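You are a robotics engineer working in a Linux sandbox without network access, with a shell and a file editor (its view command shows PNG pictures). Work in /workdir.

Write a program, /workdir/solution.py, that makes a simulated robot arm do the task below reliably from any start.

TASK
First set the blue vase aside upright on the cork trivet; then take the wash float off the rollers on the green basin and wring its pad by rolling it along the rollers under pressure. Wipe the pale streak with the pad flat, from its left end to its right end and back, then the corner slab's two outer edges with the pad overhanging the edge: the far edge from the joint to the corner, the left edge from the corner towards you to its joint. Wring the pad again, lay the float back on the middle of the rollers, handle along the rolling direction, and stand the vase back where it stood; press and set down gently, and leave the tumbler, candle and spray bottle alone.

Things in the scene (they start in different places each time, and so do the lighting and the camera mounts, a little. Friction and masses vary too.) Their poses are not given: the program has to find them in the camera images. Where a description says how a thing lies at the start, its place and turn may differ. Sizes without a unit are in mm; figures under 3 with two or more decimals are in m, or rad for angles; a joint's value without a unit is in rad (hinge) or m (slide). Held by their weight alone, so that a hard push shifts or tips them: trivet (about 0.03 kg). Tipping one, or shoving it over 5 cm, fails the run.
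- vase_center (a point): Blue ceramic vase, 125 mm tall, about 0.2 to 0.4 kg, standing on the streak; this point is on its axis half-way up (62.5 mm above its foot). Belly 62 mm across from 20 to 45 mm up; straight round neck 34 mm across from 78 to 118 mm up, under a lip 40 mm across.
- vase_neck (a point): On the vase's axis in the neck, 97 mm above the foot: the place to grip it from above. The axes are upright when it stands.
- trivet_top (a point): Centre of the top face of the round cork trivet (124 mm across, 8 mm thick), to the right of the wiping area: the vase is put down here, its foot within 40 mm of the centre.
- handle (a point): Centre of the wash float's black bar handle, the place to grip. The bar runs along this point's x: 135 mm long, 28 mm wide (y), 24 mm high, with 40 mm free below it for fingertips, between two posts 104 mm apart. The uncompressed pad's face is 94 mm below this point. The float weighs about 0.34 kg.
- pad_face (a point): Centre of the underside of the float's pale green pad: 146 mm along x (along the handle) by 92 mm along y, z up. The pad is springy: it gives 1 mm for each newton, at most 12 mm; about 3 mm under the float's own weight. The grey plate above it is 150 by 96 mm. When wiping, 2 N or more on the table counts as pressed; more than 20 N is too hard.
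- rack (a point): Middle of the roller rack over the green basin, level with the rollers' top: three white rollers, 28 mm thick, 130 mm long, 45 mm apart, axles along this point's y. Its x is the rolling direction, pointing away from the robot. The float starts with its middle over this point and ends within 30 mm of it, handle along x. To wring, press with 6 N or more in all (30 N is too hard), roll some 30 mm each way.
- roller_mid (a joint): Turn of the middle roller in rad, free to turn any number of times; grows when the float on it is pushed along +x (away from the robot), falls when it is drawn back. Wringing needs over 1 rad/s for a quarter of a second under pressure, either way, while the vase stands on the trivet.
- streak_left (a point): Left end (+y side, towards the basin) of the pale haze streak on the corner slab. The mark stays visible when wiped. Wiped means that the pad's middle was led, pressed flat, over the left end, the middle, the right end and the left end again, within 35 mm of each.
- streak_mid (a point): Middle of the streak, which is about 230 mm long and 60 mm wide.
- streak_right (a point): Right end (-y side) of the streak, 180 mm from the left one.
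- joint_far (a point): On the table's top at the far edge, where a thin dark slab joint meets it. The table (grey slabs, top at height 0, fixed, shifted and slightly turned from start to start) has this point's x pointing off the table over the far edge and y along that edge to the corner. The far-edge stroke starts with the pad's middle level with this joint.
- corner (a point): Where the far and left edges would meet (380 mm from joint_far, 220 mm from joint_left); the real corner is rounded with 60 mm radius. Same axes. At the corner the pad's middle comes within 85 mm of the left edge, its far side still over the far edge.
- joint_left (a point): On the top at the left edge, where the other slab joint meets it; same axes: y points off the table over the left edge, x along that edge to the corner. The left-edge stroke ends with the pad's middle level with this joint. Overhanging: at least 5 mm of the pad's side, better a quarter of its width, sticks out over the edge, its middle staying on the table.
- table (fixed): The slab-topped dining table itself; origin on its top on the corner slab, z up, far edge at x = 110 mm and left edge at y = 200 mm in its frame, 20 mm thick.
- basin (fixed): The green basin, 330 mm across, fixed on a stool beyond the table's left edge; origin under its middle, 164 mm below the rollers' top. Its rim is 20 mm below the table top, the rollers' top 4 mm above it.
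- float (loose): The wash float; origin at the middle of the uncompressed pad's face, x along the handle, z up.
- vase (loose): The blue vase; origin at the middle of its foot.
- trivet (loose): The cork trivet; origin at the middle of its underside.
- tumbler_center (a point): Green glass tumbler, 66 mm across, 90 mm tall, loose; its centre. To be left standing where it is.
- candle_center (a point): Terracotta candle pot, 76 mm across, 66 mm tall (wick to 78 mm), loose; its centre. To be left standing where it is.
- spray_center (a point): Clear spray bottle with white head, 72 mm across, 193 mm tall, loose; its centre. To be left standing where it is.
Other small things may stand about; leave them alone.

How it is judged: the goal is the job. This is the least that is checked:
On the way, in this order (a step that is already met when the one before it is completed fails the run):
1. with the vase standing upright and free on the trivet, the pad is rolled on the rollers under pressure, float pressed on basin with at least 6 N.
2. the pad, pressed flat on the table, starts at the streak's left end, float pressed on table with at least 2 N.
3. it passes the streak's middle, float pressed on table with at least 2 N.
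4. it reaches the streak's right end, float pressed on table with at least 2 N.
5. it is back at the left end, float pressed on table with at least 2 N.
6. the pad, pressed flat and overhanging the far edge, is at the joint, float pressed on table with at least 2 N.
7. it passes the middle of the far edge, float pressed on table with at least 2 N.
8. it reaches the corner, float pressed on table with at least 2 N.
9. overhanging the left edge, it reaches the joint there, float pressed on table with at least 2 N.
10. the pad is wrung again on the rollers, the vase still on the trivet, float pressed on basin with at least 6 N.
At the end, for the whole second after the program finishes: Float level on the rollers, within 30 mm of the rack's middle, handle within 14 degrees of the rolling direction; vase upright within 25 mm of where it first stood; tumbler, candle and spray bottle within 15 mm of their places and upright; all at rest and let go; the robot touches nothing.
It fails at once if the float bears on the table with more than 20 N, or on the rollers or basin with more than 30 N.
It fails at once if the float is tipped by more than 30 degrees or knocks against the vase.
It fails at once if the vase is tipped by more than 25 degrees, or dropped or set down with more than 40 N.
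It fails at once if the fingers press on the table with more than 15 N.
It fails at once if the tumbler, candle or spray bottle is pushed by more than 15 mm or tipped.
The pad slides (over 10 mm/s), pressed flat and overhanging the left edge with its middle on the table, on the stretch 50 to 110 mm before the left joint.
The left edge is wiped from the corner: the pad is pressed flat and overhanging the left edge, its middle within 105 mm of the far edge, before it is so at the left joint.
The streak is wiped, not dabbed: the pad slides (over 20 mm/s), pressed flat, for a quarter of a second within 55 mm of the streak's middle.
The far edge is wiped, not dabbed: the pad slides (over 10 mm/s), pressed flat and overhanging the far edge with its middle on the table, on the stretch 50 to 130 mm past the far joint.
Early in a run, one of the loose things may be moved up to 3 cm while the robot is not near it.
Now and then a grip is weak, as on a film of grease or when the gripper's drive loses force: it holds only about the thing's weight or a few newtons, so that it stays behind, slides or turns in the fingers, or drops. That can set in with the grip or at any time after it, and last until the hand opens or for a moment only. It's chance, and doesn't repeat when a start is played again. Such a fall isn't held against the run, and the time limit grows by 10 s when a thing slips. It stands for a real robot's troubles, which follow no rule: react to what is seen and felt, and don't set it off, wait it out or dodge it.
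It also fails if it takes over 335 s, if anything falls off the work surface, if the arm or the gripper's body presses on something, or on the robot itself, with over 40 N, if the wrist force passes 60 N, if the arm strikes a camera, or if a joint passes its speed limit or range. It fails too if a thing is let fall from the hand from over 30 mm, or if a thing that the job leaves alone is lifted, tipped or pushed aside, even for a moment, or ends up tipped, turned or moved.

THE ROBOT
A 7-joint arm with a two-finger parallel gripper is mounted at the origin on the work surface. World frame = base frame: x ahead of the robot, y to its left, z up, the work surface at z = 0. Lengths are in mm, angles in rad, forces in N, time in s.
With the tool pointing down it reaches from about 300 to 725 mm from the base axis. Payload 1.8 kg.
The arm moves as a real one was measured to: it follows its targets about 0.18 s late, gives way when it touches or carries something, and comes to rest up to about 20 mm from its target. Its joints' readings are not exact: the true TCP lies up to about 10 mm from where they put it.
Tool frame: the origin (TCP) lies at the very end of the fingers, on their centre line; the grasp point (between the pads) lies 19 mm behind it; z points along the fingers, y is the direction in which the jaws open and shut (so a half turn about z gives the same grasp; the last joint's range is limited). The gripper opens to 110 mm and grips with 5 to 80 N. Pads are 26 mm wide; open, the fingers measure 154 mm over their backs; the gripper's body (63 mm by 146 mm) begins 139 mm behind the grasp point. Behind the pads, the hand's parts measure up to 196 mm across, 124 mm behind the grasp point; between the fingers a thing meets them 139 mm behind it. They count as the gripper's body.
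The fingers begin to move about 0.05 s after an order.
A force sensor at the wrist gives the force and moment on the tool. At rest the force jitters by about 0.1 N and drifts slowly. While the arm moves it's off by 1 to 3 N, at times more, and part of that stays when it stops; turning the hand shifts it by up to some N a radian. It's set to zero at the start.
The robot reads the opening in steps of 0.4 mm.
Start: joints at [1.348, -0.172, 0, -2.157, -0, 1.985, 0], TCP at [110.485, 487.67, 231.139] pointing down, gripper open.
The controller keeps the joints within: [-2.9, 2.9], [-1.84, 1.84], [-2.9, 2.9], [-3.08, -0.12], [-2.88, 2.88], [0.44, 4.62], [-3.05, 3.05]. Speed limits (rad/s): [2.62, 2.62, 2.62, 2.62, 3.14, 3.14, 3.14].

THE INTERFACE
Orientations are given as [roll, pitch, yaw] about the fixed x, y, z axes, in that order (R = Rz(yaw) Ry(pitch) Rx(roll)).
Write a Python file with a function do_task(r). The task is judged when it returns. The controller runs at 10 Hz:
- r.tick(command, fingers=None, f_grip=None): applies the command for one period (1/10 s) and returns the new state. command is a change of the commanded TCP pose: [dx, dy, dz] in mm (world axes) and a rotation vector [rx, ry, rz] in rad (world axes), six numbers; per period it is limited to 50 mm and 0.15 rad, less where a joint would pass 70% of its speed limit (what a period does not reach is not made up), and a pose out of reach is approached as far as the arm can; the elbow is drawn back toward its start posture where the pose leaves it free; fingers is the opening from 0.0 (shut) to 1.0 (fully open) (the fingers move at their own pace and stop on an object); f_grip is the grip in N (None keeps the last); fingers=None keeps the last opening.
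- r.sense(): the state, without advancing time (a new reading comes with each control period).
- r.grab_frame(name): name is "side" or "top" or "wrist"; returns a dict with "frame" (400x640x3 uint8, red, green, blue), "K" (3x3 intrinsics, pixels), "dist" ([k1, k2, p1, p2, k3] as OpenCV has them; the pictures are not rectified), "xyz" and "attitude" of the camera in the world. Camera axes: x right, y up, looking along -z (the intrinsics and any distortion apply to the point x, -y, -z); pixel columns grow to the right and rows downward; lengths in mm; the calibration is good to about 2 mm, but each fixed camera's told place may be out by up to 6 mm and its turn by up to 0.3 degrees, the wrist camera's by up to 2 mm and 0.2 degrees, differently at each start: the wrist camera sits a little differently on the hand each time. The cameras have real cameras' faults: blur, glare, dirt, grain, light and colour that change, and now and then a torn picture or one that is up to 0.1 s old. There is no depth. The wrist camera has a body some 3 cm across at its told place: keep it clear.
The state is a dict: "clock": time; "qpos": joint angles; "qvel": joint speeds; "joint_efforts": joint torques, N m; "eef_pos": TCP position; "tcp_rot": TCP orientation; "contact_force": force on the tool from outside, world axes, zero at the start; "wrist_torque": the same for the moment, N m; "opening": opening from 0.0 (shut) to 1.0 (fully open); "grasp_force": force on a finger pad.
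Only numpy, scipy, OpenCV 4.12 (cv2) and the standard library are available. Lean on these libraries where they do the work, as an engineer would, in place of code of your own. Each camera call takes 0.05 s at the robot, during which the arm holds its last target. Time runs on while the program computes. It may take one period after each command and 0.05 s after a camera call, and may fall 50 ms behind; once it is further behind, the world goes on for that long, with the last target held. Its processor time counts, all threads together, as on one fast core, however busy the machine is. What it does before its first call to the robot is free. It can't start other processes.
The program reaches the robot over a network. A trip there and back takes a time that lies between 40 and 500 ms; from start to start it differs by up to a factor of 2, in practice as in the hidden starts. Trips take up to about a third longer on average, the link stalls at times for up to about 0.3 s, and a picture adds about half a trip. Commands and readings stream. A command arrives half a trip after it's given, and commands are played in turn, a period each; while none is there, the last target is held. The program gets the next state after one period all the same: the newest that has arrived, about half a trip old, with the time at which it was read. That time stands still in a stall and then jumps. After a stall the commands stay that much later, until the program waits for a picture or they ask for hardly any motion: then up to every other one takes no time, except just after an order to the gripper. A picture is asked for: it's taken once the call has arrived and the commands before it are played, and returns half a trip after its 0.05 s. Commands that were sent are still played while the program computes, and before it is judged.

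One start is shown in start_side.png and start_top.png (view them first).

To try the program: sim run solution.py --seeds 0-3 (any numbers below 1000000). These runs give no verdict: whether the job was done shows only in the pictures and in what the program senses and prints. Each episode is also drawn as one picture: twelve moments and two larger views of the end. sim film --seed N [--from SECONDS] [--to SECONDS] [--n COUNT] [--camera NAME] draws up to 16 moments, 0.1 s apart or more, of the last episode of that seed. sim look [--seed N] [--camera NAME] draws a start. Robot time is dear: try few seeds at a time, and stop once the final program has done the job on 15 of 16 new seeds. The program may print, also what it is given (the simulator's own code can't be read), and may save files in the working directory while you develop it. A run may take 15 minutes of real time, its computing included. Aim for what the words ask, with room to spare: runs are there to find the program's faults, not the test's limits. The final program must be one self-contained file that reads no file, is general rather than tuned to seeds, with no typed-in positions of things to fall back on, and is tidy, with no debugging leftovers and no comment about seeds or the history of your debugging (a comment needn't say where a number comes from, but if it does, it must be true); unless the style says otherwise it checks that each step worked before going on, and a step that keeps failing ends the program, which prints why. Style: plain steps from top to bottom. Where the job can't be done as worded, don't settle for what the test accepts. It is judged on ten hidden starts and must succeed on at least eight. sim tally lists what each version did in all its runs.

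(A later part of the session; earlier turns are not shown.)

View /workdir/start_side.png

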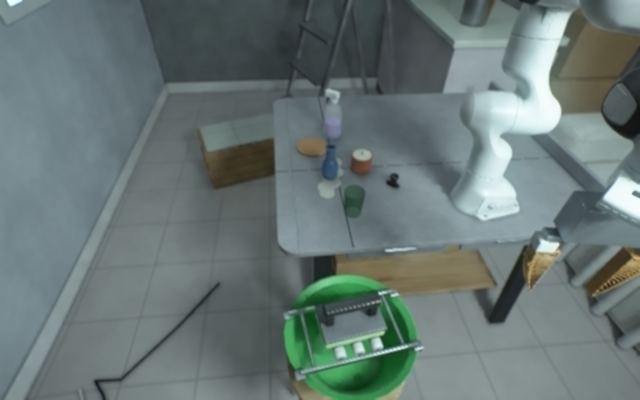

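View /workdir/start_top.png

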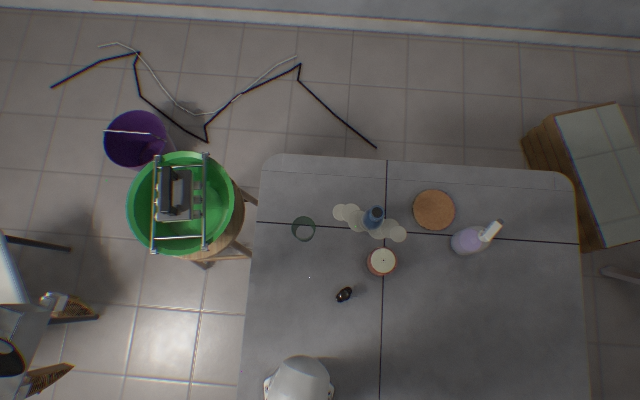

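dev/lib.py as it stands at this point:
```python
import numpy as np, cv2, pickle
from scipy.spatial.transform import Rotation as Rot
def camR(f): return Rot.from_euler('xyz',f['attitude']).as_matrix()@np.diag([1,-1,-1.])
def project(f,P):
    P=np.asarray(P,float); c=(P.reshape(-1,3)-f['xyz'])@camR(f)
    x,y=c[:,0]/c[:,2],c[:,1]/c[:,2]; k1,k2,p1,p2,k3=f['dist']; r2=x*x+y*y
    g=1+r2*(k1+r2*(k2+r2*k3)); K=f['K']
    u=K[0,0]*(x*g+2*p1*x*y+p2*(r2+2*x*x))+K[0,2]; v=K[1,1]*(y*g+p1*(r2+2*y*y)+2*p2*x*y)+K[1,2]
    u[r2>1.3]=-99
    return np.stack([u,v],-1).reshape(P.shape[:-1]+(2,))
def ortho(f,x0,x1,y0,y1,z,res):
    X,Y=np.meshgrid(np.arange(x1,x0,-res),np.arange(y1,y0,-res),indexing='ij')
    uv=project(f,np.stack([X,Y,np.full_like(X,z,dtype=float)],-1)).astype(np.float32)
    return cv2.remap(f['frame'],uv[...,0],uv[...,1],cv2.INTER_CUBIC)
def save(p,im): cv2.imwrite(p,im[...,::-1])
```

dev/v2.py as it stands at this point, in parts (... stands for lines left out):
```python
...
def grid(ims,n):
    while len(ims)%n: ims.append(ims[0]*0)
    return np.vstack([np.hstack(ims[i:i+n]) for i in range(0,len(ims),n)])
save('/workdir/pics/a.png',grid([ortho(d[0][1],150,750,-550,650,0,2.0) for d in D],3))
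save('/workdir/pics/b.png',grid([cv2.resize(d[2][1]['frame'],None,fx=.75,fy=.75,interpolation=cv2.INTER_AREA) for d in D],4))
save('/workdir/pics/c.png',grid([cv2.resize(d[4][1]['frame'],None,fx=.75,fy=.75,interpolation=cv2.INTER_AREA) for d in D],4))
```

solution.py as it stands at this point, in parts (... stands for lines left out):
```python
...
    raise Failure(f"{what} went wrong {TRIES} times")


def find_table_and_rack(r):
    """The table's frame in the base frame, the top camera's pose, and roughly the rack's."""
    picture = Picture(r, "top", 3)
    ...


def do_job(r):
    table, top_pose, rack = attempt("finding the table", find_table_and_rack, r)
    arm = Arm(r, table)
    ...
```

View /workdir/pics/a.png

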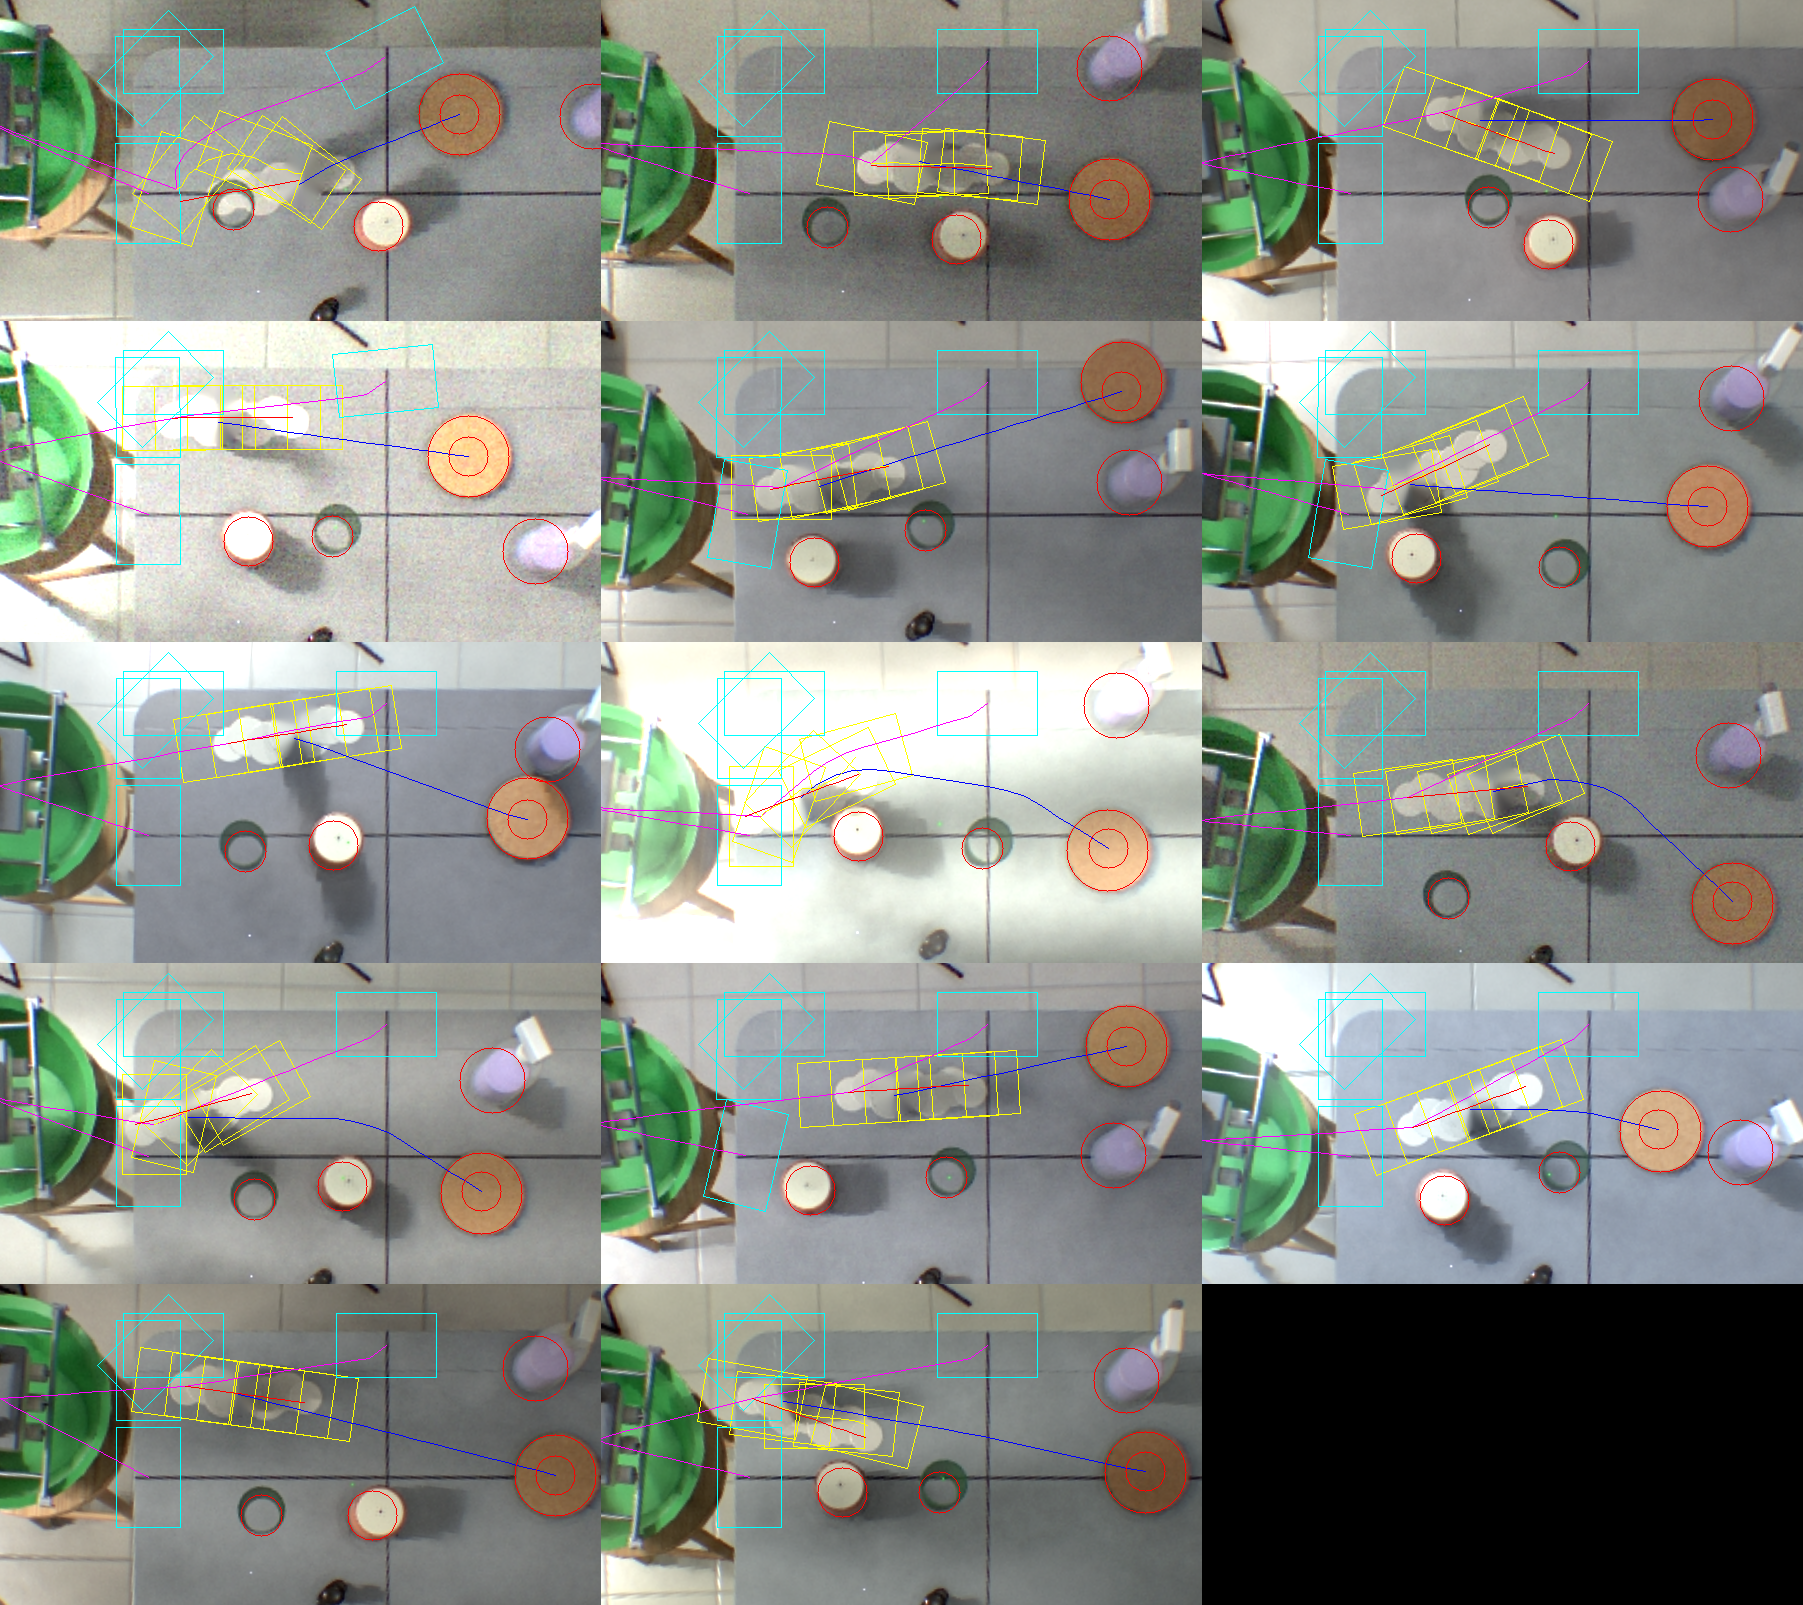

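```bash
cd /workdir; cat > dev/mk.sh <<'E'
#!/bin/bash
# solution + recorder in one file
cat /workdir/solution.py /workdir/dev/rec_tail.py > /workdir/dev/rec.py
E
chmod +x dev/mk.sh
cat > dev/rec_tail.py <<'E'

import pickle as _pk, hashlib as _hl, sys as _sys, traceback as _tb
_L={'ticks':[],'pics':[],'calls':[]}
_tick=Arm.tick
def _names():
    f=_sys._getframe(2); n=[]
    while f and f.f_code.co_name!='do_task':
        if f.f_code.co_name not in('attempt','_w','do_job'): n.append(f.f_code.co_name)
        f=f.f_back
    return '/'.join(n[::-1])
def _t(self,goal,**k):
    try: _tick(self,goal,**k)
    finally: _L['ticks'].append((self.state,self.goal.copy(),self.pose.copy(),np.array(self.tilt),self.force.copy(),self.push,_names())); _L['errors']=self.errors; _L['table']=self.table
Arm.tick=_t
_init=Picture.__init__
class _R:
    def __init__(s,r): s.r=r; s.got=[]
    def grab_frame(s,n): f=s.r.grab_frame(n); s.got.append(f); return f
def _i(self,r,camera,*a):
    w=_R(r); _init(self,w,camera,*a); _L['pics'].append((camera,w.got,self,len(_L['ticks']),_names()))
Picture.__init__=_i
def _wrap(name):
    f=globals()[name]
    def _w(*a,**k):
        out=f(*a,**k); _L['calls'].append((name,len(_L['ticks']),[x for x in a if isinstance(x,(str,np.ndarray,list,tuple,float,int))],out)); return out
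    globals()[name]=_w
for _n in list(globals()):
    if _n.startswith(('find_','plan_','check_')): _wrap(_n)
_do=do_task
def do_task(r):
    try: _do(r)
    except Exception: _tb.print_exc(file=_sys.stdout)
    for _ in range(3): r.tick(np.zeros(6))
    _L['end']=[r.grab_frame(n) for n in('top','side')]
    _L['pics']=[(c,g,{k:v for k,v in p.__dict__.items() if k!='log'},i,n) for c,g,p,i,n in _L['pics']]
    n=_hl.md5(_L['pics'][0][1][0]['xyz'].tobytes()).hexdigest()[:6]
    _pk.dump(_L,open(f'/workdir/data/r_{n}.pkl','wb')); print('saved',n)
E
dev/mk.sh; time sim run dev/rec.py --seeds 1
```

```text
seed 1: ran (227.32 s, 1.38 s of it while the program computed)
  peaks (forces smoothed over 0.04 s; joint_speed as a share of its limit): {'wrist_N': 12.73, 'joint_speed': 0.31}
  printed:
    Stopped: no surface was felt
    saved 79396d
seed 1 drawn, picture: /workdir/pics/film_18_1.png
1 run

real	4m42.262s
user	0m0.022s
sys	0m0.011s
```

View /workdir/pics/film_18_1.png

```bash
cd /workdir; cat > dev/show.py <<'E'
import sys,itertools; sys.path.insert(0,'/workdir/dev')
from lib import *
np.set_printoptions(suppress=True,linewidth=220,precision=1,floatmode='fixed')
L=pickle.load(open(f'/workdir/data/r_{sys.argv[1]}.pkl','rb')); T=L['ticks']; k=np.array([1,1,1,57.3])
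if len(sys.argv)==2:
    print('errors',L['errors'][:7]*57.3,L['errors'][7:10],L['errors'][13:15])
    for n,g in itertools.groupby(T,lambda t:t[6]):
        g=list(g); s,goal,pose,tilt,F,push,_=g[-1]; Fz=[t[4][2] for t in g]
        print(f"{g[0][0]['clock']:6.1f} {len(g):3d} {n[-46:]:46s}",goal*k,'err',(pose-goal)*k,tilt*57.3,'F',F,f"Fz {min(Fz):.1f}..{max(Fz):.1f} gap {s['opening']*110:.1f} g {s['grasp_force']:.0f}")
    for n,i,a,o in L['calls']:
        if not n.startswith('plan') and n!='find_table_and_rack': print(round(T[max(i-1,0)][0]['clock'],1),n,[x for x in a if isinstance(x,str)],*( [np.round(x,2).tolist() for x in o] if isinstance(o,tuple) else [o]))
else:
    a,b=float(sys.argv[2]),float(sys.argv[3]); st=int(sys.argv[4]) if len(sys.argv)>4 else 1
    for s,goal,pose,tilt,F,push,n in [t for t in T if a<=t[0]['clock']<=b][::st]:
        print(f"{s['clock']:6.1f}",goal*k,pose*k,tilt*57.3,'F',F,'M',s['wrist_torque'],f"gap {s['opening']*110:.1f} g {s['grasp_force']:.0f}",push,n[-24:])
E
python3 dev/show.py 79396d
cat > dev/pics.py <<'E'
import sys; sys.path.insert(0,'/workdir/dev')
from lib import *
L=pickle.load(open(f'/workdir/data/r_{sys.argv[1]}.pkl','rb')); T=L['ticks']
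ims=[]
for j,(c,g,p,i,n) in enumerate(L['pics']):
    if len(sys.argv)>2 and not float(sys.argv[2])<=T[max(i-1,0)][0]['clock']<=float(sys.argv[3]): continue
    im=cv2.resize(g[-1]['frame'],None,fx=.7,fy=.7,interpolation=cv2.INTER_AREA); cv2.putText(im,f"{j} {T[max(i-1,0)][0]['clock']:.0f} {n[-40:]}",(3,14),0,.45,(255,0,0)); ims.append(im)
while len(ims)%4: ims.append(ims[0]*0)
save('/workdir/pics/a.png',np.vstack([np.hstack(ims[i:i+4]) for i in range(0,len(ims),4)]))
E
python3 dev/pics.py 79396d
```

View /workdir/pics/a.png

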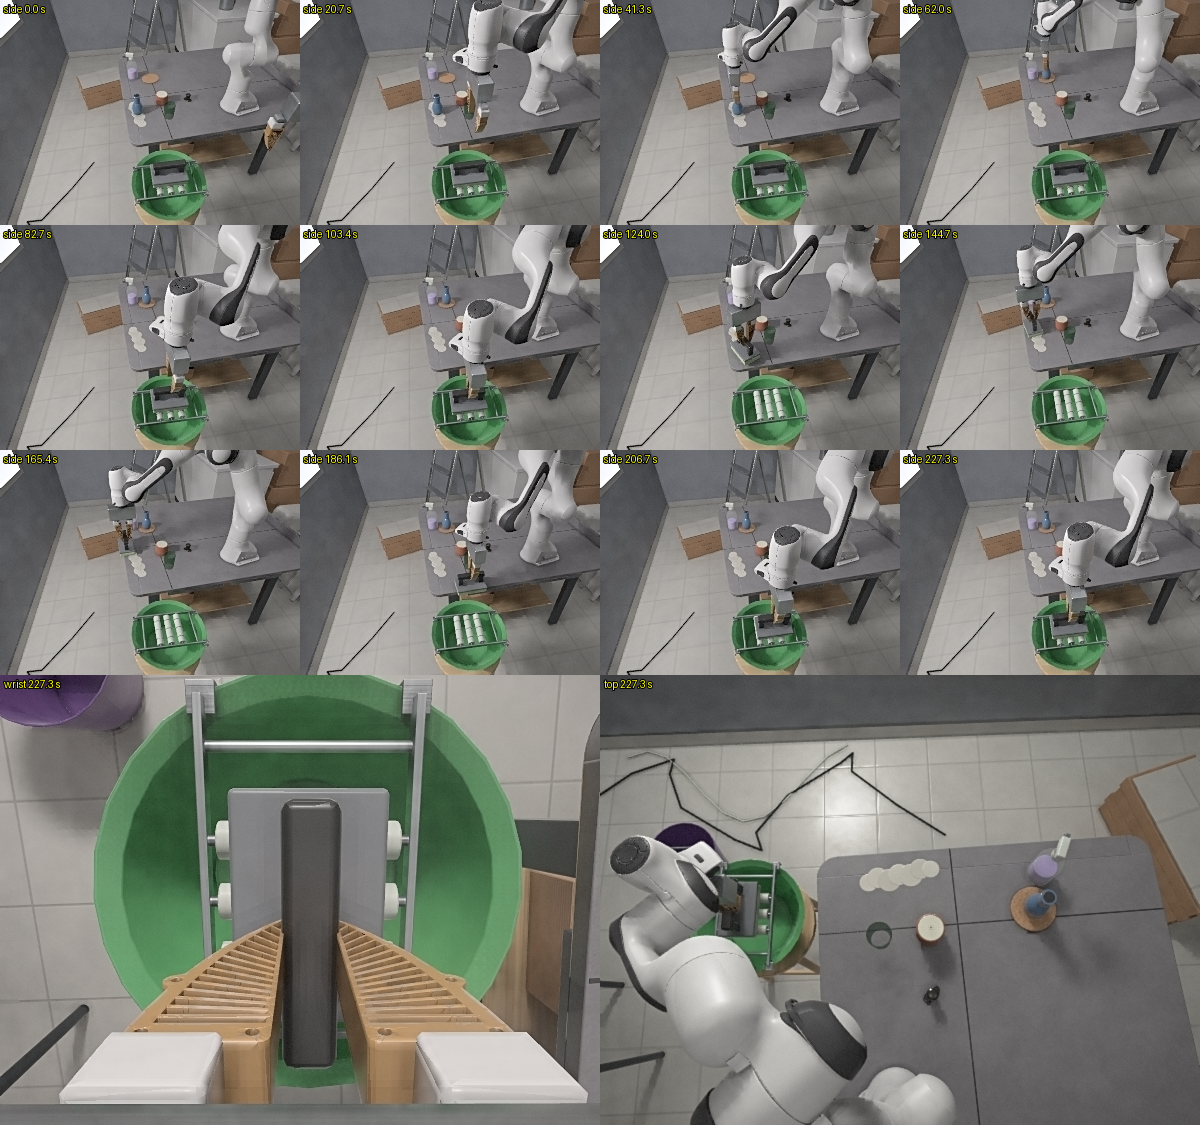

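```text
errors [-0.2  0.0 -0.3 -0.5  1.2 -0.7 -2.5] [ 1.7 -0.6 -0.2] [ 1.2 -8.8]
   1.3  45 calibrate/hover/follow                         [ -60.0 -240.0  230.0  -17.2] err [-14.5  25.7   0.3   3.4] [-0.5  0.5] F [-0.8 -0.7 -0.5] Fz -1.6..1.2 gap 110.0 g 0
   5.8  45 calibrate/hover/settle                         [ -60.0 -240.0  230.0  -17.2] err [ 2.2 -1.2  1.2  0.0] [-0.1 -0.2] F [-0.9  0.4  0.2] Fz -0.5..0.4 gap 110.0 g 0
  10.7  25 calibrate/hover/follow                         [  0.0 -80.0 230.0 -90.0] err [-12.5  -5.1   0.7   4.2] [-0.5  0.1] F [-0.8  2.0  0.4] Fz -0.9..1.2 gap 110.0 g 0
  13.2   5 calibrate/hover/settle                         [  0.0 -80.0 230.0 -90.0] err [-11.7  -0.6   0.5   0.7] [-0.5  0.1] F [-0.8  0.8 -0.0] Fz -0.0..0.2 gap 110.0 g 0
  14.2  28 calibrate/hover/follow                         [-10.0  70.0 230.0   0.0] err [11.4 -6.2 -0.5 -5.7] [0.3 0.1] F [-0.4  0.3 -0.6] Fz -0.9..0.6 gap 110.0 g 0
  16.9  15 calibrate/hover/settle                         [-10.0  70.0 230.0   0.0] err [-2.7  0.4  0.5 -0.3] [0.2 0.2] F [-0.6  0.1  0.0] Fz -0.5..0.6 gap 110.0 g 0
  19.1  22 survey/hover/follow                            [-80.1 408.5 230.0  -4.7] err [ -2.6 -17.1   0.6   0.3] [-0.3 -0.7] F [-1.2  1.1 -0.6] Fz -1.0..0.8 gap 110.0 g 0
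  21.2  39 survey/hover/settle                            [-80.1 408.5 230.0  -4.7] err [-2.2 -2.0  0.8  0.1] [-0.3  0.3] F [-0.5  0.2  0.0] Fz -0.3..0.5 gap 110.0 g 0
  26.8  26 carry_vase/hover/follow                        [ 36.0 -42.4 230.0  -9.6] err [-22.8  20.5   0.9   0.1] [ 1.6 -0.6] F [-1.1 -1.1 -0.2] Fz -0.7..0.9 gap 110.0 g 0
  29.4  36 carry_vase/hover/settle                        [ 36.0 -42.4 230.0  -9.6] err [ 0.3 -0.4 -0.8  0.1] [-0.0  0.1] F [-0.8  0.2  0.3] Fz -0.3..0.4 gap 110.0 g 0
  33.4  10 carry_vase/set_fingers                         [ 36.0 -42.4 230.0  -9.6] err [ 0.5 -0.1 -0.6 -0.0] [-0.0  0.1] F [-0.8  0.1  0.3] Fz 0.1..0.3 gap 70.1 g 0
  34.4  16 carry_vase/follow                              [ 34.0 -44.4 145.0  -9.6] err [-5.4 -0.5 15.0 -0.3] [-0.0  1.5] F [-1.1  0.1  0.0] Fz 0.0..0.8 gap 70.1 g 0
  36.0  20 carry_vase/settle                              [ 34.0 -44.4 145.0  -9.6] err [ 0.1 -0.3  0.1 -0.2] [-0.1 -0.0] F [-0.6  0.2  0.3] Fz -0.2..0.5 gap 70.1 g 0
  38.0  19 carry_vase/to_height/follow                    [ 34.0 -44.4  80.0  -9.6] err [-1.1 -1.0 11.9 -0.2] [-0.2 -0.1] F [-0.8  0.7  0.6] Fz -0.1..0.7 gap 70.1 g 0
  39.9   5 carry_vase/settle                              [ 34.0 -44.4  80.0  -9.6] err [-0.8 -1.0 -0.4 -0.2] [-0.2  0.1] F [-0.7  0.2  0.3] Fz -0.5..0.3 gap 70.1 g 0
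  40.4   4 carry_vase/tare/wait                           [ 34.0 -44.4  80.0  -9.6] err [-0.7 -0.7 -0.4 -0.2] [-0.2  0.1] F [-0.9  0.2  0.2] Fz 0.2..0.4 gap 70.1 g 0
  40.8  10 carry_vase/set_fingers                         [ 34.0 -44.4  80.0  -9.6] err [-0.2 -0.4 -0.4 -0.2] [-0.2  0.0] F [-0.2  0.1  0.3] Fz -0.1..2.4 gap 33.6 g 30
  42.3  14 carry_vase/to_height/follow                    [ 34.0 -44.4 102.0  -9.6] err [  3.4  -0.7 -16.8  -0.2] [-0.2 -0.6] F [ 0.0 -0.1 -2.8] Fz -3.3..0.3 gap 33.6 g 30
  43.7  23 carry_vase/settle                              [ 34.0 -44.4 102.0  -9.6] err [-0.3 -0.3  0.5  0.1] [-0.1 -0.0] F [-0.0  0.1 -2.9] Fz -3.4..-2.7 gap 33.6 g 30
  46.5  61 carry_vase/follow                              [ -86.5 -390.8  102.0  -15.4] err [ 9.0  7.0 -2.1  0.1] [-0.9 -1.1] F [-0.1 -0.1 -3.4] Fz -3.7..-2.3 gap 33.6 g 30
  52.6  20 carry_vase/settle                              [ -86.5 -390.8  102.0  -15.4] err [ 1.4  2.4  0.5 -0.2] [ 0.5 -0.5] F [ 0.0 -0.1 -3.2] Fz -3.2..-2.8 gap 33.6 g 30
  55.0   4 carry_vase/tare/wait                           [ -86.5 -390.8  102.0  -15.4] err [ 1.2  2.0  0.7 -0.1] [ 0.5 -0.5] F [ 0.1  0.4 -3.0] Fz -3.2..-3.0 gap 33.6 g 30
  55.4  60 carry_vase/press                               [ -86.5 -390.8   78.1  -15.4] err [ 1.9 -2.0  9.8 -0.1] [-0.0  0.0] F [-1.1  0.7  4.3] Fz -0.2..4.3 gap 33.6 g 30
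  61.3  10 carry_vase/set_fingers                         [ -86.5 -390.8   78.1  -15.4] err [ 1.9 -1.7  4.3 -0.0] [-0.4 -0.3] F [-0.2 -0.2  3.2] Fz 3.1..5.1 gap 70.1 g 0
  62.4  24 carry_vase/to_height/follow                    [ -86.5 -390.8  230.0  -15.4] err [  2.3   0.7 -16.4   0.1] [-0.0 -0.5] F [ 0.4 -0.2  3.3] Fz 1.9..3.5 gap 70.1 g 0
  64.7  10 carry_vase/set_fingers                         [ -86.5 -390.8  230.0  -15.4] err [-0.6  0.6 -9.2  0.1] [ 0.1 -0.0] F [0.2 0.0 3.0] Fz 2.9..3.6 gap 110.0 g 0
  66.2  39 survey/hover/follow                            [-78.4 404.5 230.0  -4.2] err [  0.1 -28.9  -2.0  -0.3] [ 0.4 -1.5] F [-0.1  1.7  3.9] Fz 2.1..4.6 gap 110.0 g 0
  70.0  45 survey/hover/settle                            [-78.4 404.5 230.0  -4.2] err [ 0.7  1.0 -0.9 -0.6] [-0.1  0.1] F [ 0.2 -0.4  3.2] Fz 2.6..3.6 gap 110.0 g 0
  76.3   9 take_float/hover/follow                        [-78.4 404.5 230.0  -4.2] err [ 0.9  1.1  0.6 -0.7] [-0.1 -0.1] F [-0.0 -0.1  3.2] Fz 3.1..3.2 gap 110.0 g 0
  77.2   1 take_float/hover/settle                        [-78.4 404.5 230.0  -4.2] err [ 0.9  1.1  0.7 -0.7] [-0.1 -0.1] F [-0.0 -0.2  3.4] Fz 3.4..3.4 gap 110.0 g 0
  77.8  10 take_float/set_fingers                         [-78.4 404.5 230.0  -4.2] err [ 1.1  1.0  0.9 -0.1] [ 0.0 -0.0] F [ 0.0 -0.4  3.1] Fz 2.9..3.3 gap 70.1 g 0
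  78.8  18 take_float/follow                              [-38.2 396.4 134.0  -3.8] err [-13.6  -3.2  15.6  -0.1] [-0.7  0.7] F [ 0.2 -0.5  3.0] Fz 2.9..4.1 gap 70.1 g 0
  80.6  22 take_float/settle                              [-38.2 396.4 134.0  -3.8] err [-0.7 -1.0 -0.3 -0.0] [ 0.0 -0.0] F [-0.1 -0.4  3.4] Fz 2.6..3.4 gap 70.1 g 0
  82.6  18 take_float/to_height/follow                    [-38.2 396.4  75.0  -3.8] err [ 5.4  3.6  8.7 -0.0] [-0.0  0.0] F [-0.1 -0.6  2.9] Fz 2.9..3.9 gap 70.1 g 0
  84.6  20 take_float/settle                              [-38.2 396.4  75.0  -3.8] err [ 1.4  0.5 -2.4 -0.0] [-0.0  0.1] F [-0.0 -0.1  3.1] Fz 2.7..3.3 gap 70.1 g 0
  86.6   4 take_float/tare/wait                           [-38.2 396.4  75.0  -3.8] err [ 0.6 -0.1 -0.6 -0.0] [ 0.0 -0.0] F [ 0.1 -0.2  2.9] Fz 2.9..3.2 gap 70.1 g 0
  87.0  10 take_float/set_fingers                         [-38.2 396.4  75.0  -3.8] err [ 0.1 -0.4  0.8 -0.0] [ 0.1 -0.1] F [ 0.2 -0.1  0.0] Fz -0.2..0.1 gap 25.6 g 60
  88.4  14 take_float/to_height/follow                    [-38.2 396.4  97.0  -3.8] err [  2.7   1.6 -12.9  -0.0] [ 0.5 -0.7] F [-0.2 -0.3 -3.2] Fz -3.5..0.1 gap 25.6 g 60
  89.8  23 take_float/settle                              [-38.2 396.4  97.0  -3.8] err [-1.9 -1.9  1.6 -0.0] [ 0.0 -0.0] F [ 0.1  0.1 -3.4] Fz -3.6..-2.9 gap 25.6 g 60
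  92.5   9 wring/stroke/follow                            [-33.5 401.2  97.0  -4.2] err [-4.9 -5.0  5.1  0.4] [ 0.1 -0.1] F [-0.2 -0.1 -3.3] Fz -3.8..-3.3 gap 25.6 g 60
  93.4  15 wring/stroke/settle                            [-33.5 401.2  97.0  -4.2] err [-1.8 -1.7 -0.2  0.5] [-0.0  0.1] F [-0.0 -0.1 -3.4] Fz -3.4..-2.8 gap 25.6 g 60
  95.2  12 wring/stroke/to_height/follow                  [-33.5 401.2  85.0  -4.2] err [-2.6 -1.8  2.8  0.4] [-0.4  0.7] F [-0.3  0.3 -3.5] Fz -3.6..-3.0 gap 25.6 g 60
  96.5   4 wring/stroke/tare/wait                         [-33.5 401.2  85.0  -4.2] err [-3.2 -2.3  0.8  0.4] [-0.5  0.9] F [ 0.2  0.1 -3.1] Fz -3.3..-3.1 gap 25.6 g 60
  96.8  86 wring/stroke/press                             [-33.5 401.2  40.4  -4.2] err [-0.4  1.2 27.6 -0.0] [ 0.2 -0.2] F [ 1.6  2.7 10.7] Fz -0.4..10.7 gap 25.6 g 60
 105.4   1 wring/stroke/settle                            [-33.5 401.2  40.2  -4.2] err [-0.4  1.2 27.8 -0.0] [ 0.2 -0.2] F [ 1.6  2.7 10.7] Fz 10.7..10.7 gap 25.6 g 60
 105.5  15 wring/stroke/follow                            [ -3.6 399.0  38.5  -4.2] err [-14.3  -0.3  27.6  -1.1] [ 0.2 -0.5] F [-2.2  1.6 14.0] Fz 10.6..14.0 gap 25.6 g 60
 107.1  19 wring/stroke/settle                            [ -3.6 399.0  39.5  -4.2] err [ 1.5 -1.6 26.6  0.1] [-0.1 -0.1] F [-1.1  0.1 13.3] Fz 13.0..14.4 gap 25.6 g 60
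 108.9  22 wring/stroke/follow                            [-63.4 403.4  41.0  -4.2] err [19.7 -2.2 25.0  1.0] [-0.5  0.7] F [ 2.2 -1.7 13.0] Fz 13.0..15.3 gap 25.6 g 60
 111.1  21 wring/stroke/settle                            [-63.4 403.4  41.7  -4.2] err [-2.0 -0.3 24.2 -0.1] [-0.1  0.2] F [ 1.2 -0.7 13.3] Fz 12.9..13.8 gap 25.6 g 60
 113.3  15 wring/stroke/follow                            [-33.5 401.2  41.6  -4.2] err [-21.6   0.3  25.1  -0.8] [ 0.1 -0.2] F [-1.6  0.5 11.7] Fz 11.6..13.5 gap 25.6 g 60
 114.8  23 wring/stroke/settle                            [-33.5 401.2  41.4  -4.2] err [ 2.1 -0.6 24.6  0.1] [ 0.0 -0.2] F [-1.8 -1.8 12.9] Fz 12.5..13.4 gap 25.6 g 60
 117.4  22 wring/stroke/to_height/follow                  [-33.5 401.2  97.0  -4.2] err [  3.5   0.3 -18.9   0.1] [-0.4  0.4] F [-0.0 -0.5  1.6] Fz 1.6..14.4 gap 25.6 g 60
 119.7  50 stroke/follow                                  [ 27.9  57.5  97.0 -81.8] err [-4.7 17.0 -0.8  3.7] [-0.6 -0.1] F [0.1 0.4 0.5] Fz -1.0..1.4 gap 25.6 g 60
 124.6  26 stroke/settle                                  [ 27.9  57.5  97.0 -81.8] err [ 0.0  0.7  1.4 -0.2] [ 0.4 -0.3] F [-0.5  0.8 -0.1] Fz -0.3..0.4 gap 25.6 g 60
 127.8  13 stroke/to_height/follow                        [ 27.9  57.5  81.0 -81.8] err [-1.2  2.0  9.6 -0.2] [0.5 0.2] F [-0.5  0.7  0.2] Fz -0.2..0.4 gap 25.6 g 60
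 129.1   4 stroke/tare/wait                               [ 27.9  57.5  81.0 -81.8] err [-1.3  1.9  4.4 -0.2] [0.5 0.4] F [-0.2  0.8 -0.1] Fz -0.5..0.2 gap 25.6 g 60
 129.4  68 stroke/press                                   [ 27.9  57.5  48.7 -81.8] err [ 0.6 -0.2 19.2 -0.0] [-0.0 -0.1] F [ 0.1 -0.3  7.0] Fz -0.1..7.0 gap 25.6 g 60
 136.3   1 stroke/settle                                  [ 27.9  57.5  48.5 -81.8] err [ 0.6 -0.2 19.3 -0.0] [-0.0 -0.1] F [ 0.1 -0.5  7.1] Fz 7.1..7.1 gap 25.6 g 60
 136.4  54 stroke/follow                                  [  53.7 -120.6   47.9  -81.8] err [-0.8 11.3 18.4  0.0] [-0.1 -0.2] F [0.5 2.4 8.7] Fz 7.0..9.5 gap 25.6 g 60
 141.8  18 stroke/settle                                  [  53.7 -120.6   48.1  -81.8] err [-0.7  0.0 18.4 -0.1] [-0.0  0.0] F [-0.5  2.5  8.4] Fz 8.2..8.8 gap 25.6 g 60
 143.6  54 stroke/follow                                  [ 27.9  57.5  49.1 -81.8] err [  1.7 -17.7  16.7   0.1] [-0.2  0.3] F [ 0.3 -2.7  8.9] Fz 7.9..9.8 gap 25.6 g 60
 149.0  22 stroke/settle                                  [ 27.9  57.5  49.9 -81.8] err [-0.5  1.4 16.0  0.1] [-0.2  0.1] F [ 0.6 -2.3  8.8] Fz 8.6..9.2 gap 25.6 g 60
 151.6  20 stroke/to_height/follow                        [ 27.9  57.5  97.0 -81.8] err [ -0.9   2.0 -18.9  -0.0] [-0.1 -0.6] F [0.2 0.1 0.0] Fz -0.1..9.6 gap 25.6 g 60
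 153.6  33 stroke/follow                                  [  88.0 -180.0   97.0  -90.0] err [-6.5 11.8 -0.0  0.5] [ 0.0 -0.0] F [ 0.5 -0.0  1.1] Fz -0.6..1.1 gap 25.6 g 60
 156.9  19 stroke/settle                                  [  88.0 -180.0   97.0  -90.0] err [ 1.2  2.0 -1.0 -0.2] [ 0.5 -0.1] F [ 0.2 -0.0  0.0] Fz -0.4..0.2 gap 25.6 g 60
 159.5  13 stroke/to_height/follow                        [  88.0 -180.0   81.0  -90.0] err [-1.9  1.1  7.7  0.2] [0.5 0.6] F [-0.2  0.4  0.1] Fz -0.1..0.5 gap 25.6 g 60
 160.8   4 stroke/tare/wait                               [  88.0 -180.0   81.0  -90.0] err [-3.1  0.8  4.8  0.3] [0.4 0.9] F [0.2 0.0 0.4] Fz -0.2..0.4 gap 25.6 g 60
 161.2  71 stroke/press                                   [  88.0 -180.0   47.3  -90.0] err [ 0.1 -0.6 20.7 -0.0] [-0.1 -0.1] F [-0.7 -0.6  6.8] Fz -0.5..6.8 gap 25.6 g 60
 168.3   1 stroke/settle                                  [  88.0 -180.0   47.2  -90.0] err [ 0.1 -0.6 20.8 -0.0] [-0.1 -0.1] F [-0.7 -0.6  6.9] Fz 6.9..6.9 gap 25.6 g 60
 168.4 154 stroke/follow                                  [-110.0  178.0   46.3    0.0] err [12.1  0.1 20.0  1.4] [0.1 0.1] F [ 2.9 -0.9  7.9] Fz 6.9..10.1 gap 25.6 g 60
 183.8  10 stroke/settle                                  [-110.0  178.0   45.8    0.0] err [ 3.8 -0.1 20.1  0.3] [0.2 0.2] F [ 2.1 -0.7  8.2] Fz 7.6..8.4 gap 25.6 g 60
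 185.2  21 stroke/to_height/follow                        [-110.0  178.0   97.0    0.0] err [-10.7  -0.5 -15.2  -0.1] [-0.0  0.7] F [-0.3 -0.7 -0.1] Fz -0.3..8.9 gap 25.6 g 60
 187.3  32 wring/stroke/follow                            [-33.5 401.2  97.0  -4.2] err [ -4.2 -13.4  -1.7   0.5] [-0.2  0.4] F [ 0.6 -0.5 -0.3] Fz -0.9..0.6 gap 25.6 g 60
 190.5  14 wring/stroke/settle                            [-33.5 401.2  97.0  -4.2] err [ 1.8 -2.3 -2.0  0.1] [-0.4 -0.0] F [ 0.1 -0.6 -0.3] Fz -0.4..0.2 gap 25.6 g 60
 192.4  12 wring/stroke/to_height/follow                  [-33.5 401.2  85.0  -4.2] err [ 1.6 -2.1  8.5  0.1] [-0.8 -0.1] F [ 0.0 -0.4 -0.6] Fz -0.6..0.0 gap 25.6 g 60
 193.6   4 wring/stroke/tare/wait                         [-33.5 401.2  85.0  -4.2] err [-0.1 -2.2  5.0 -0.0] [-0.8  0.2] F [ 0.1 -0.5 -0.2] Fz -0.3..-0.2 gap 25.6 g 60
 194.0  75 wring/stroke/press                             [-33.5 401.2  41.2  -4.2] err [ 0.2  0.2 27.1 -0.0] [ 0.1 -0.1] F [-1.2 -1.1 10.5] Fz -0.2..10.5 gap 25.6 g 60
 201.3   1 wring/stroke/settle                            [-33.5 401.2  41.0  -4.2] err [ 0.2  0.2 27.3 -0.0] [ 0.1 -0.1] F [-1.2 -1.1 10.5] Fz 10.5..10.5 gap 25.6 g 60
 201.6  15 wring/stroke/follow                            [ -3.6 399.0  38.6  -4.2] err [-15.8   1.2  27.8   0.0] [ 0.4 -0.6] F [-2.2 -0.0 12.5] Fz 10.7..12.5 gap 25.6 g 60
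 203.0   7 wring/stroke/settle                            [ -3.6 399.0  38.5  -4.2] err [-0.3  0.1 27.6 -0.0] [ 0.6 -1.2] F [-1.2 -2.2 13.4] Fz 12.0..13.4 gap 25.6 g 60
 203.8  22 wring/stroke/follow                            [-63.4 403.4  39.5  -4.2] err [28.9  1.2 26.5  1.4] [-0.3  0.4] F [ 2.3 -1.7 12.6] Fz 12.6..15.3 gap 25.6 g 60
 206.0  45 wring/stroke/settle                            [-63.4 403.4  38.2  -4.2] err [-4.5  1.8 27.6 -0.4] [0.3 0.0] F [-1.1  3.5 13.3] Fz 12.1..13.4 gap 25.6 g 60
 210.4  15 wring/stroke/follow                            [-33.5 401.2  37.6  -4.2] err [-7.9 -4.0 28.5 -0.9] [ 0.5 -0.5] F [-1.5  1.9 12.1] Fz 11.4..13.5 gap 25.6 g 60
 212.0   8 wring/stroke/settle                            [-33.5 401.2  37.5  -4.2] err [-1.7 -4.0 28.5 -0.2] [ 0.1 -0.0] F [-1.8 -0.8 12.9] Fz 12.0..13.2 gap 25.6 g 60
 213.2  23 wring/stroke/to_height/follow                  [-33.5 401.2  97.0  -4.2] err [  2.6   0.5 -17.6   0.2] [-0.4  0.5] F [ 0.2 -0.0  0.1] Fz 0.1..14.8 gap 25.6 g 60
 215.5   4 tare/wait                                      [-33.5 401.2  97.0  -4.2] err [  1.5   1.9 -17.4   0.4] [-0.4  0.6] F [ 0.1 -0.3  0.0] Fz -0.2..0.0 gap 25.6 g 60
 215.9  90 press                                          [-33.5 401.2  79.7  -4.2] err [-0.5 -0.1 -2.6 -0.1] [ 0.1 -0.1] F [-0.5  0.7  2.0] Fz -0.2..2.1 gap 25.6 g 60
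1.3 find_joint_cross [] [530.29, 8.16, 0.04] 0.6000000238418579
1.3 find_rack [] [-35.23, 404.79, -0.08] 0.8100000023841858
1.3 find_basin [] [-35.23, 404.79, -0.08] 0.8100000023841858
25.0 find_round ['vase'] [36.0, -42.44] 0.8799999952316284
25.0 find_round ['trivet'] [-84.27, -391.48] 0.9800000190734863
25.0 find_round ['tumbler'] [-134.68, 32.5] 0.9399999976158142
25.0 find_round ['candle'] [-125.31, -100.34] 0.8799999952316284
25.0 find_round ['spray'] [18.52, -420.52] 0.9100000262260437
25.0 find_rack [] [-33.51, 401.17, -0.07] 0.8600000143051147
32.9 find_round ['vase'] [33.98, -44.41] 0.8999999761581421
65.7 find_round ['vase'] [-83.78, -391.55] 0.8299999833106995
74.4 find_round ['vase'] [-79.08, -392.48] 0.7900000214576721
74.4 find_round ['trivet'] [-84.51, -389.94] 0.6000000238418579
74.4 find_round ['tumbler'] [-134.68, 32.5] 0.9399999976158142
74.4 find_round ['candle'] [-125.33, -100.38] 0.8799999952316284
74.4 find_round ['spray'] [18.39, -420.46] 0.9100000262260437
74.4 find_streak [] [40.77, -31.54, 0.14] 0.8899999856948853
77.2 find_handle [] [-38.21, 396.45, -0.07] 0.8500000238418579
```

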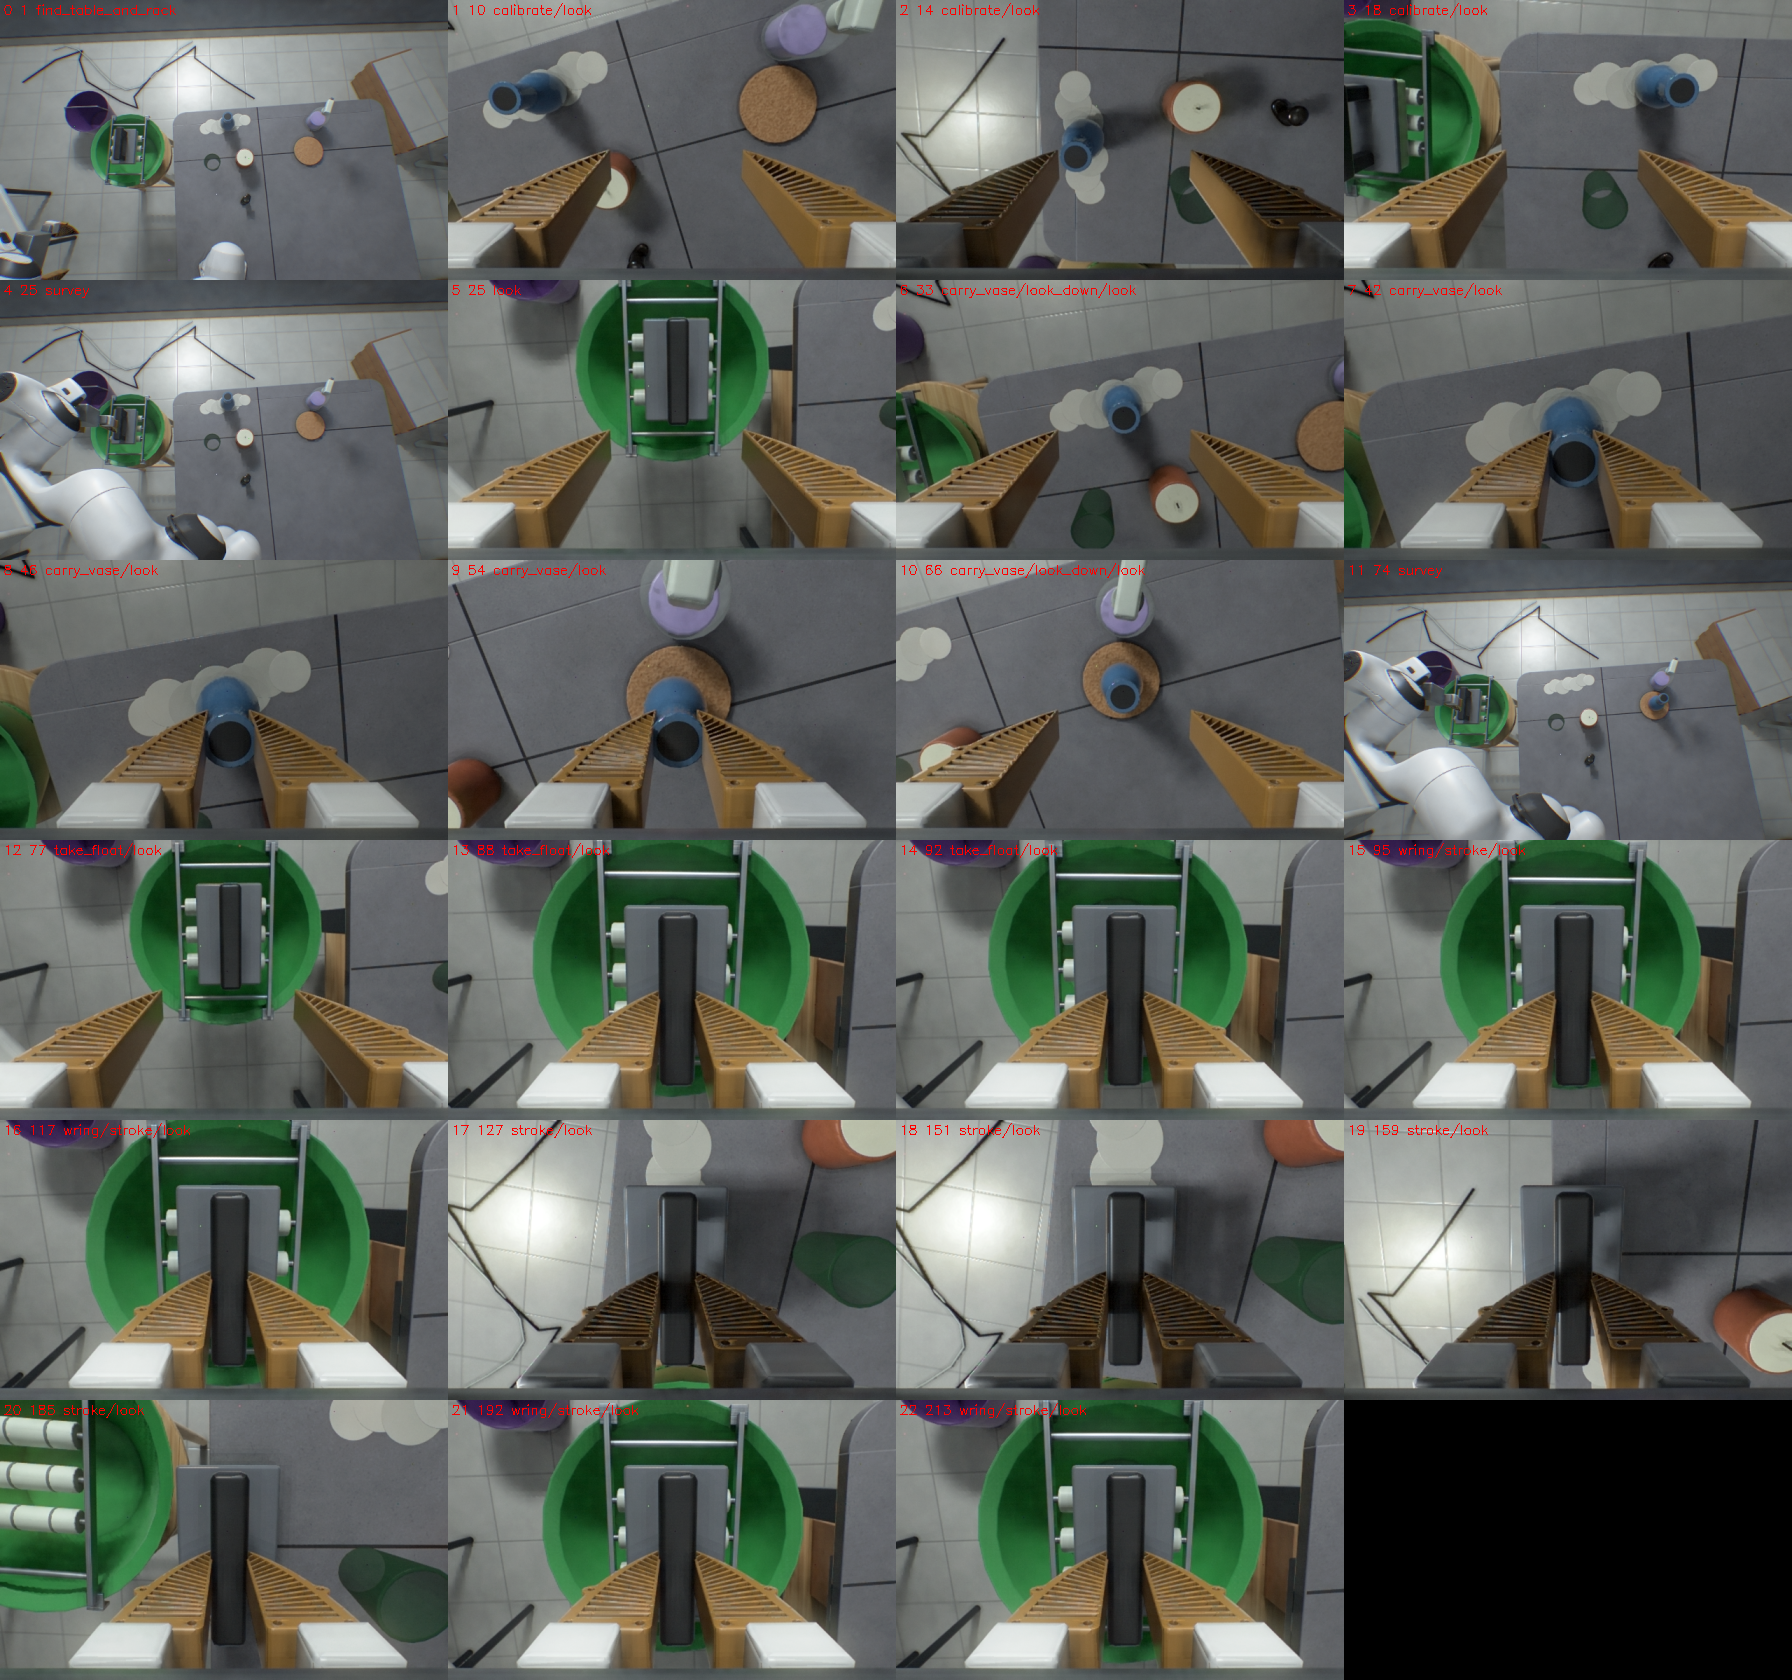

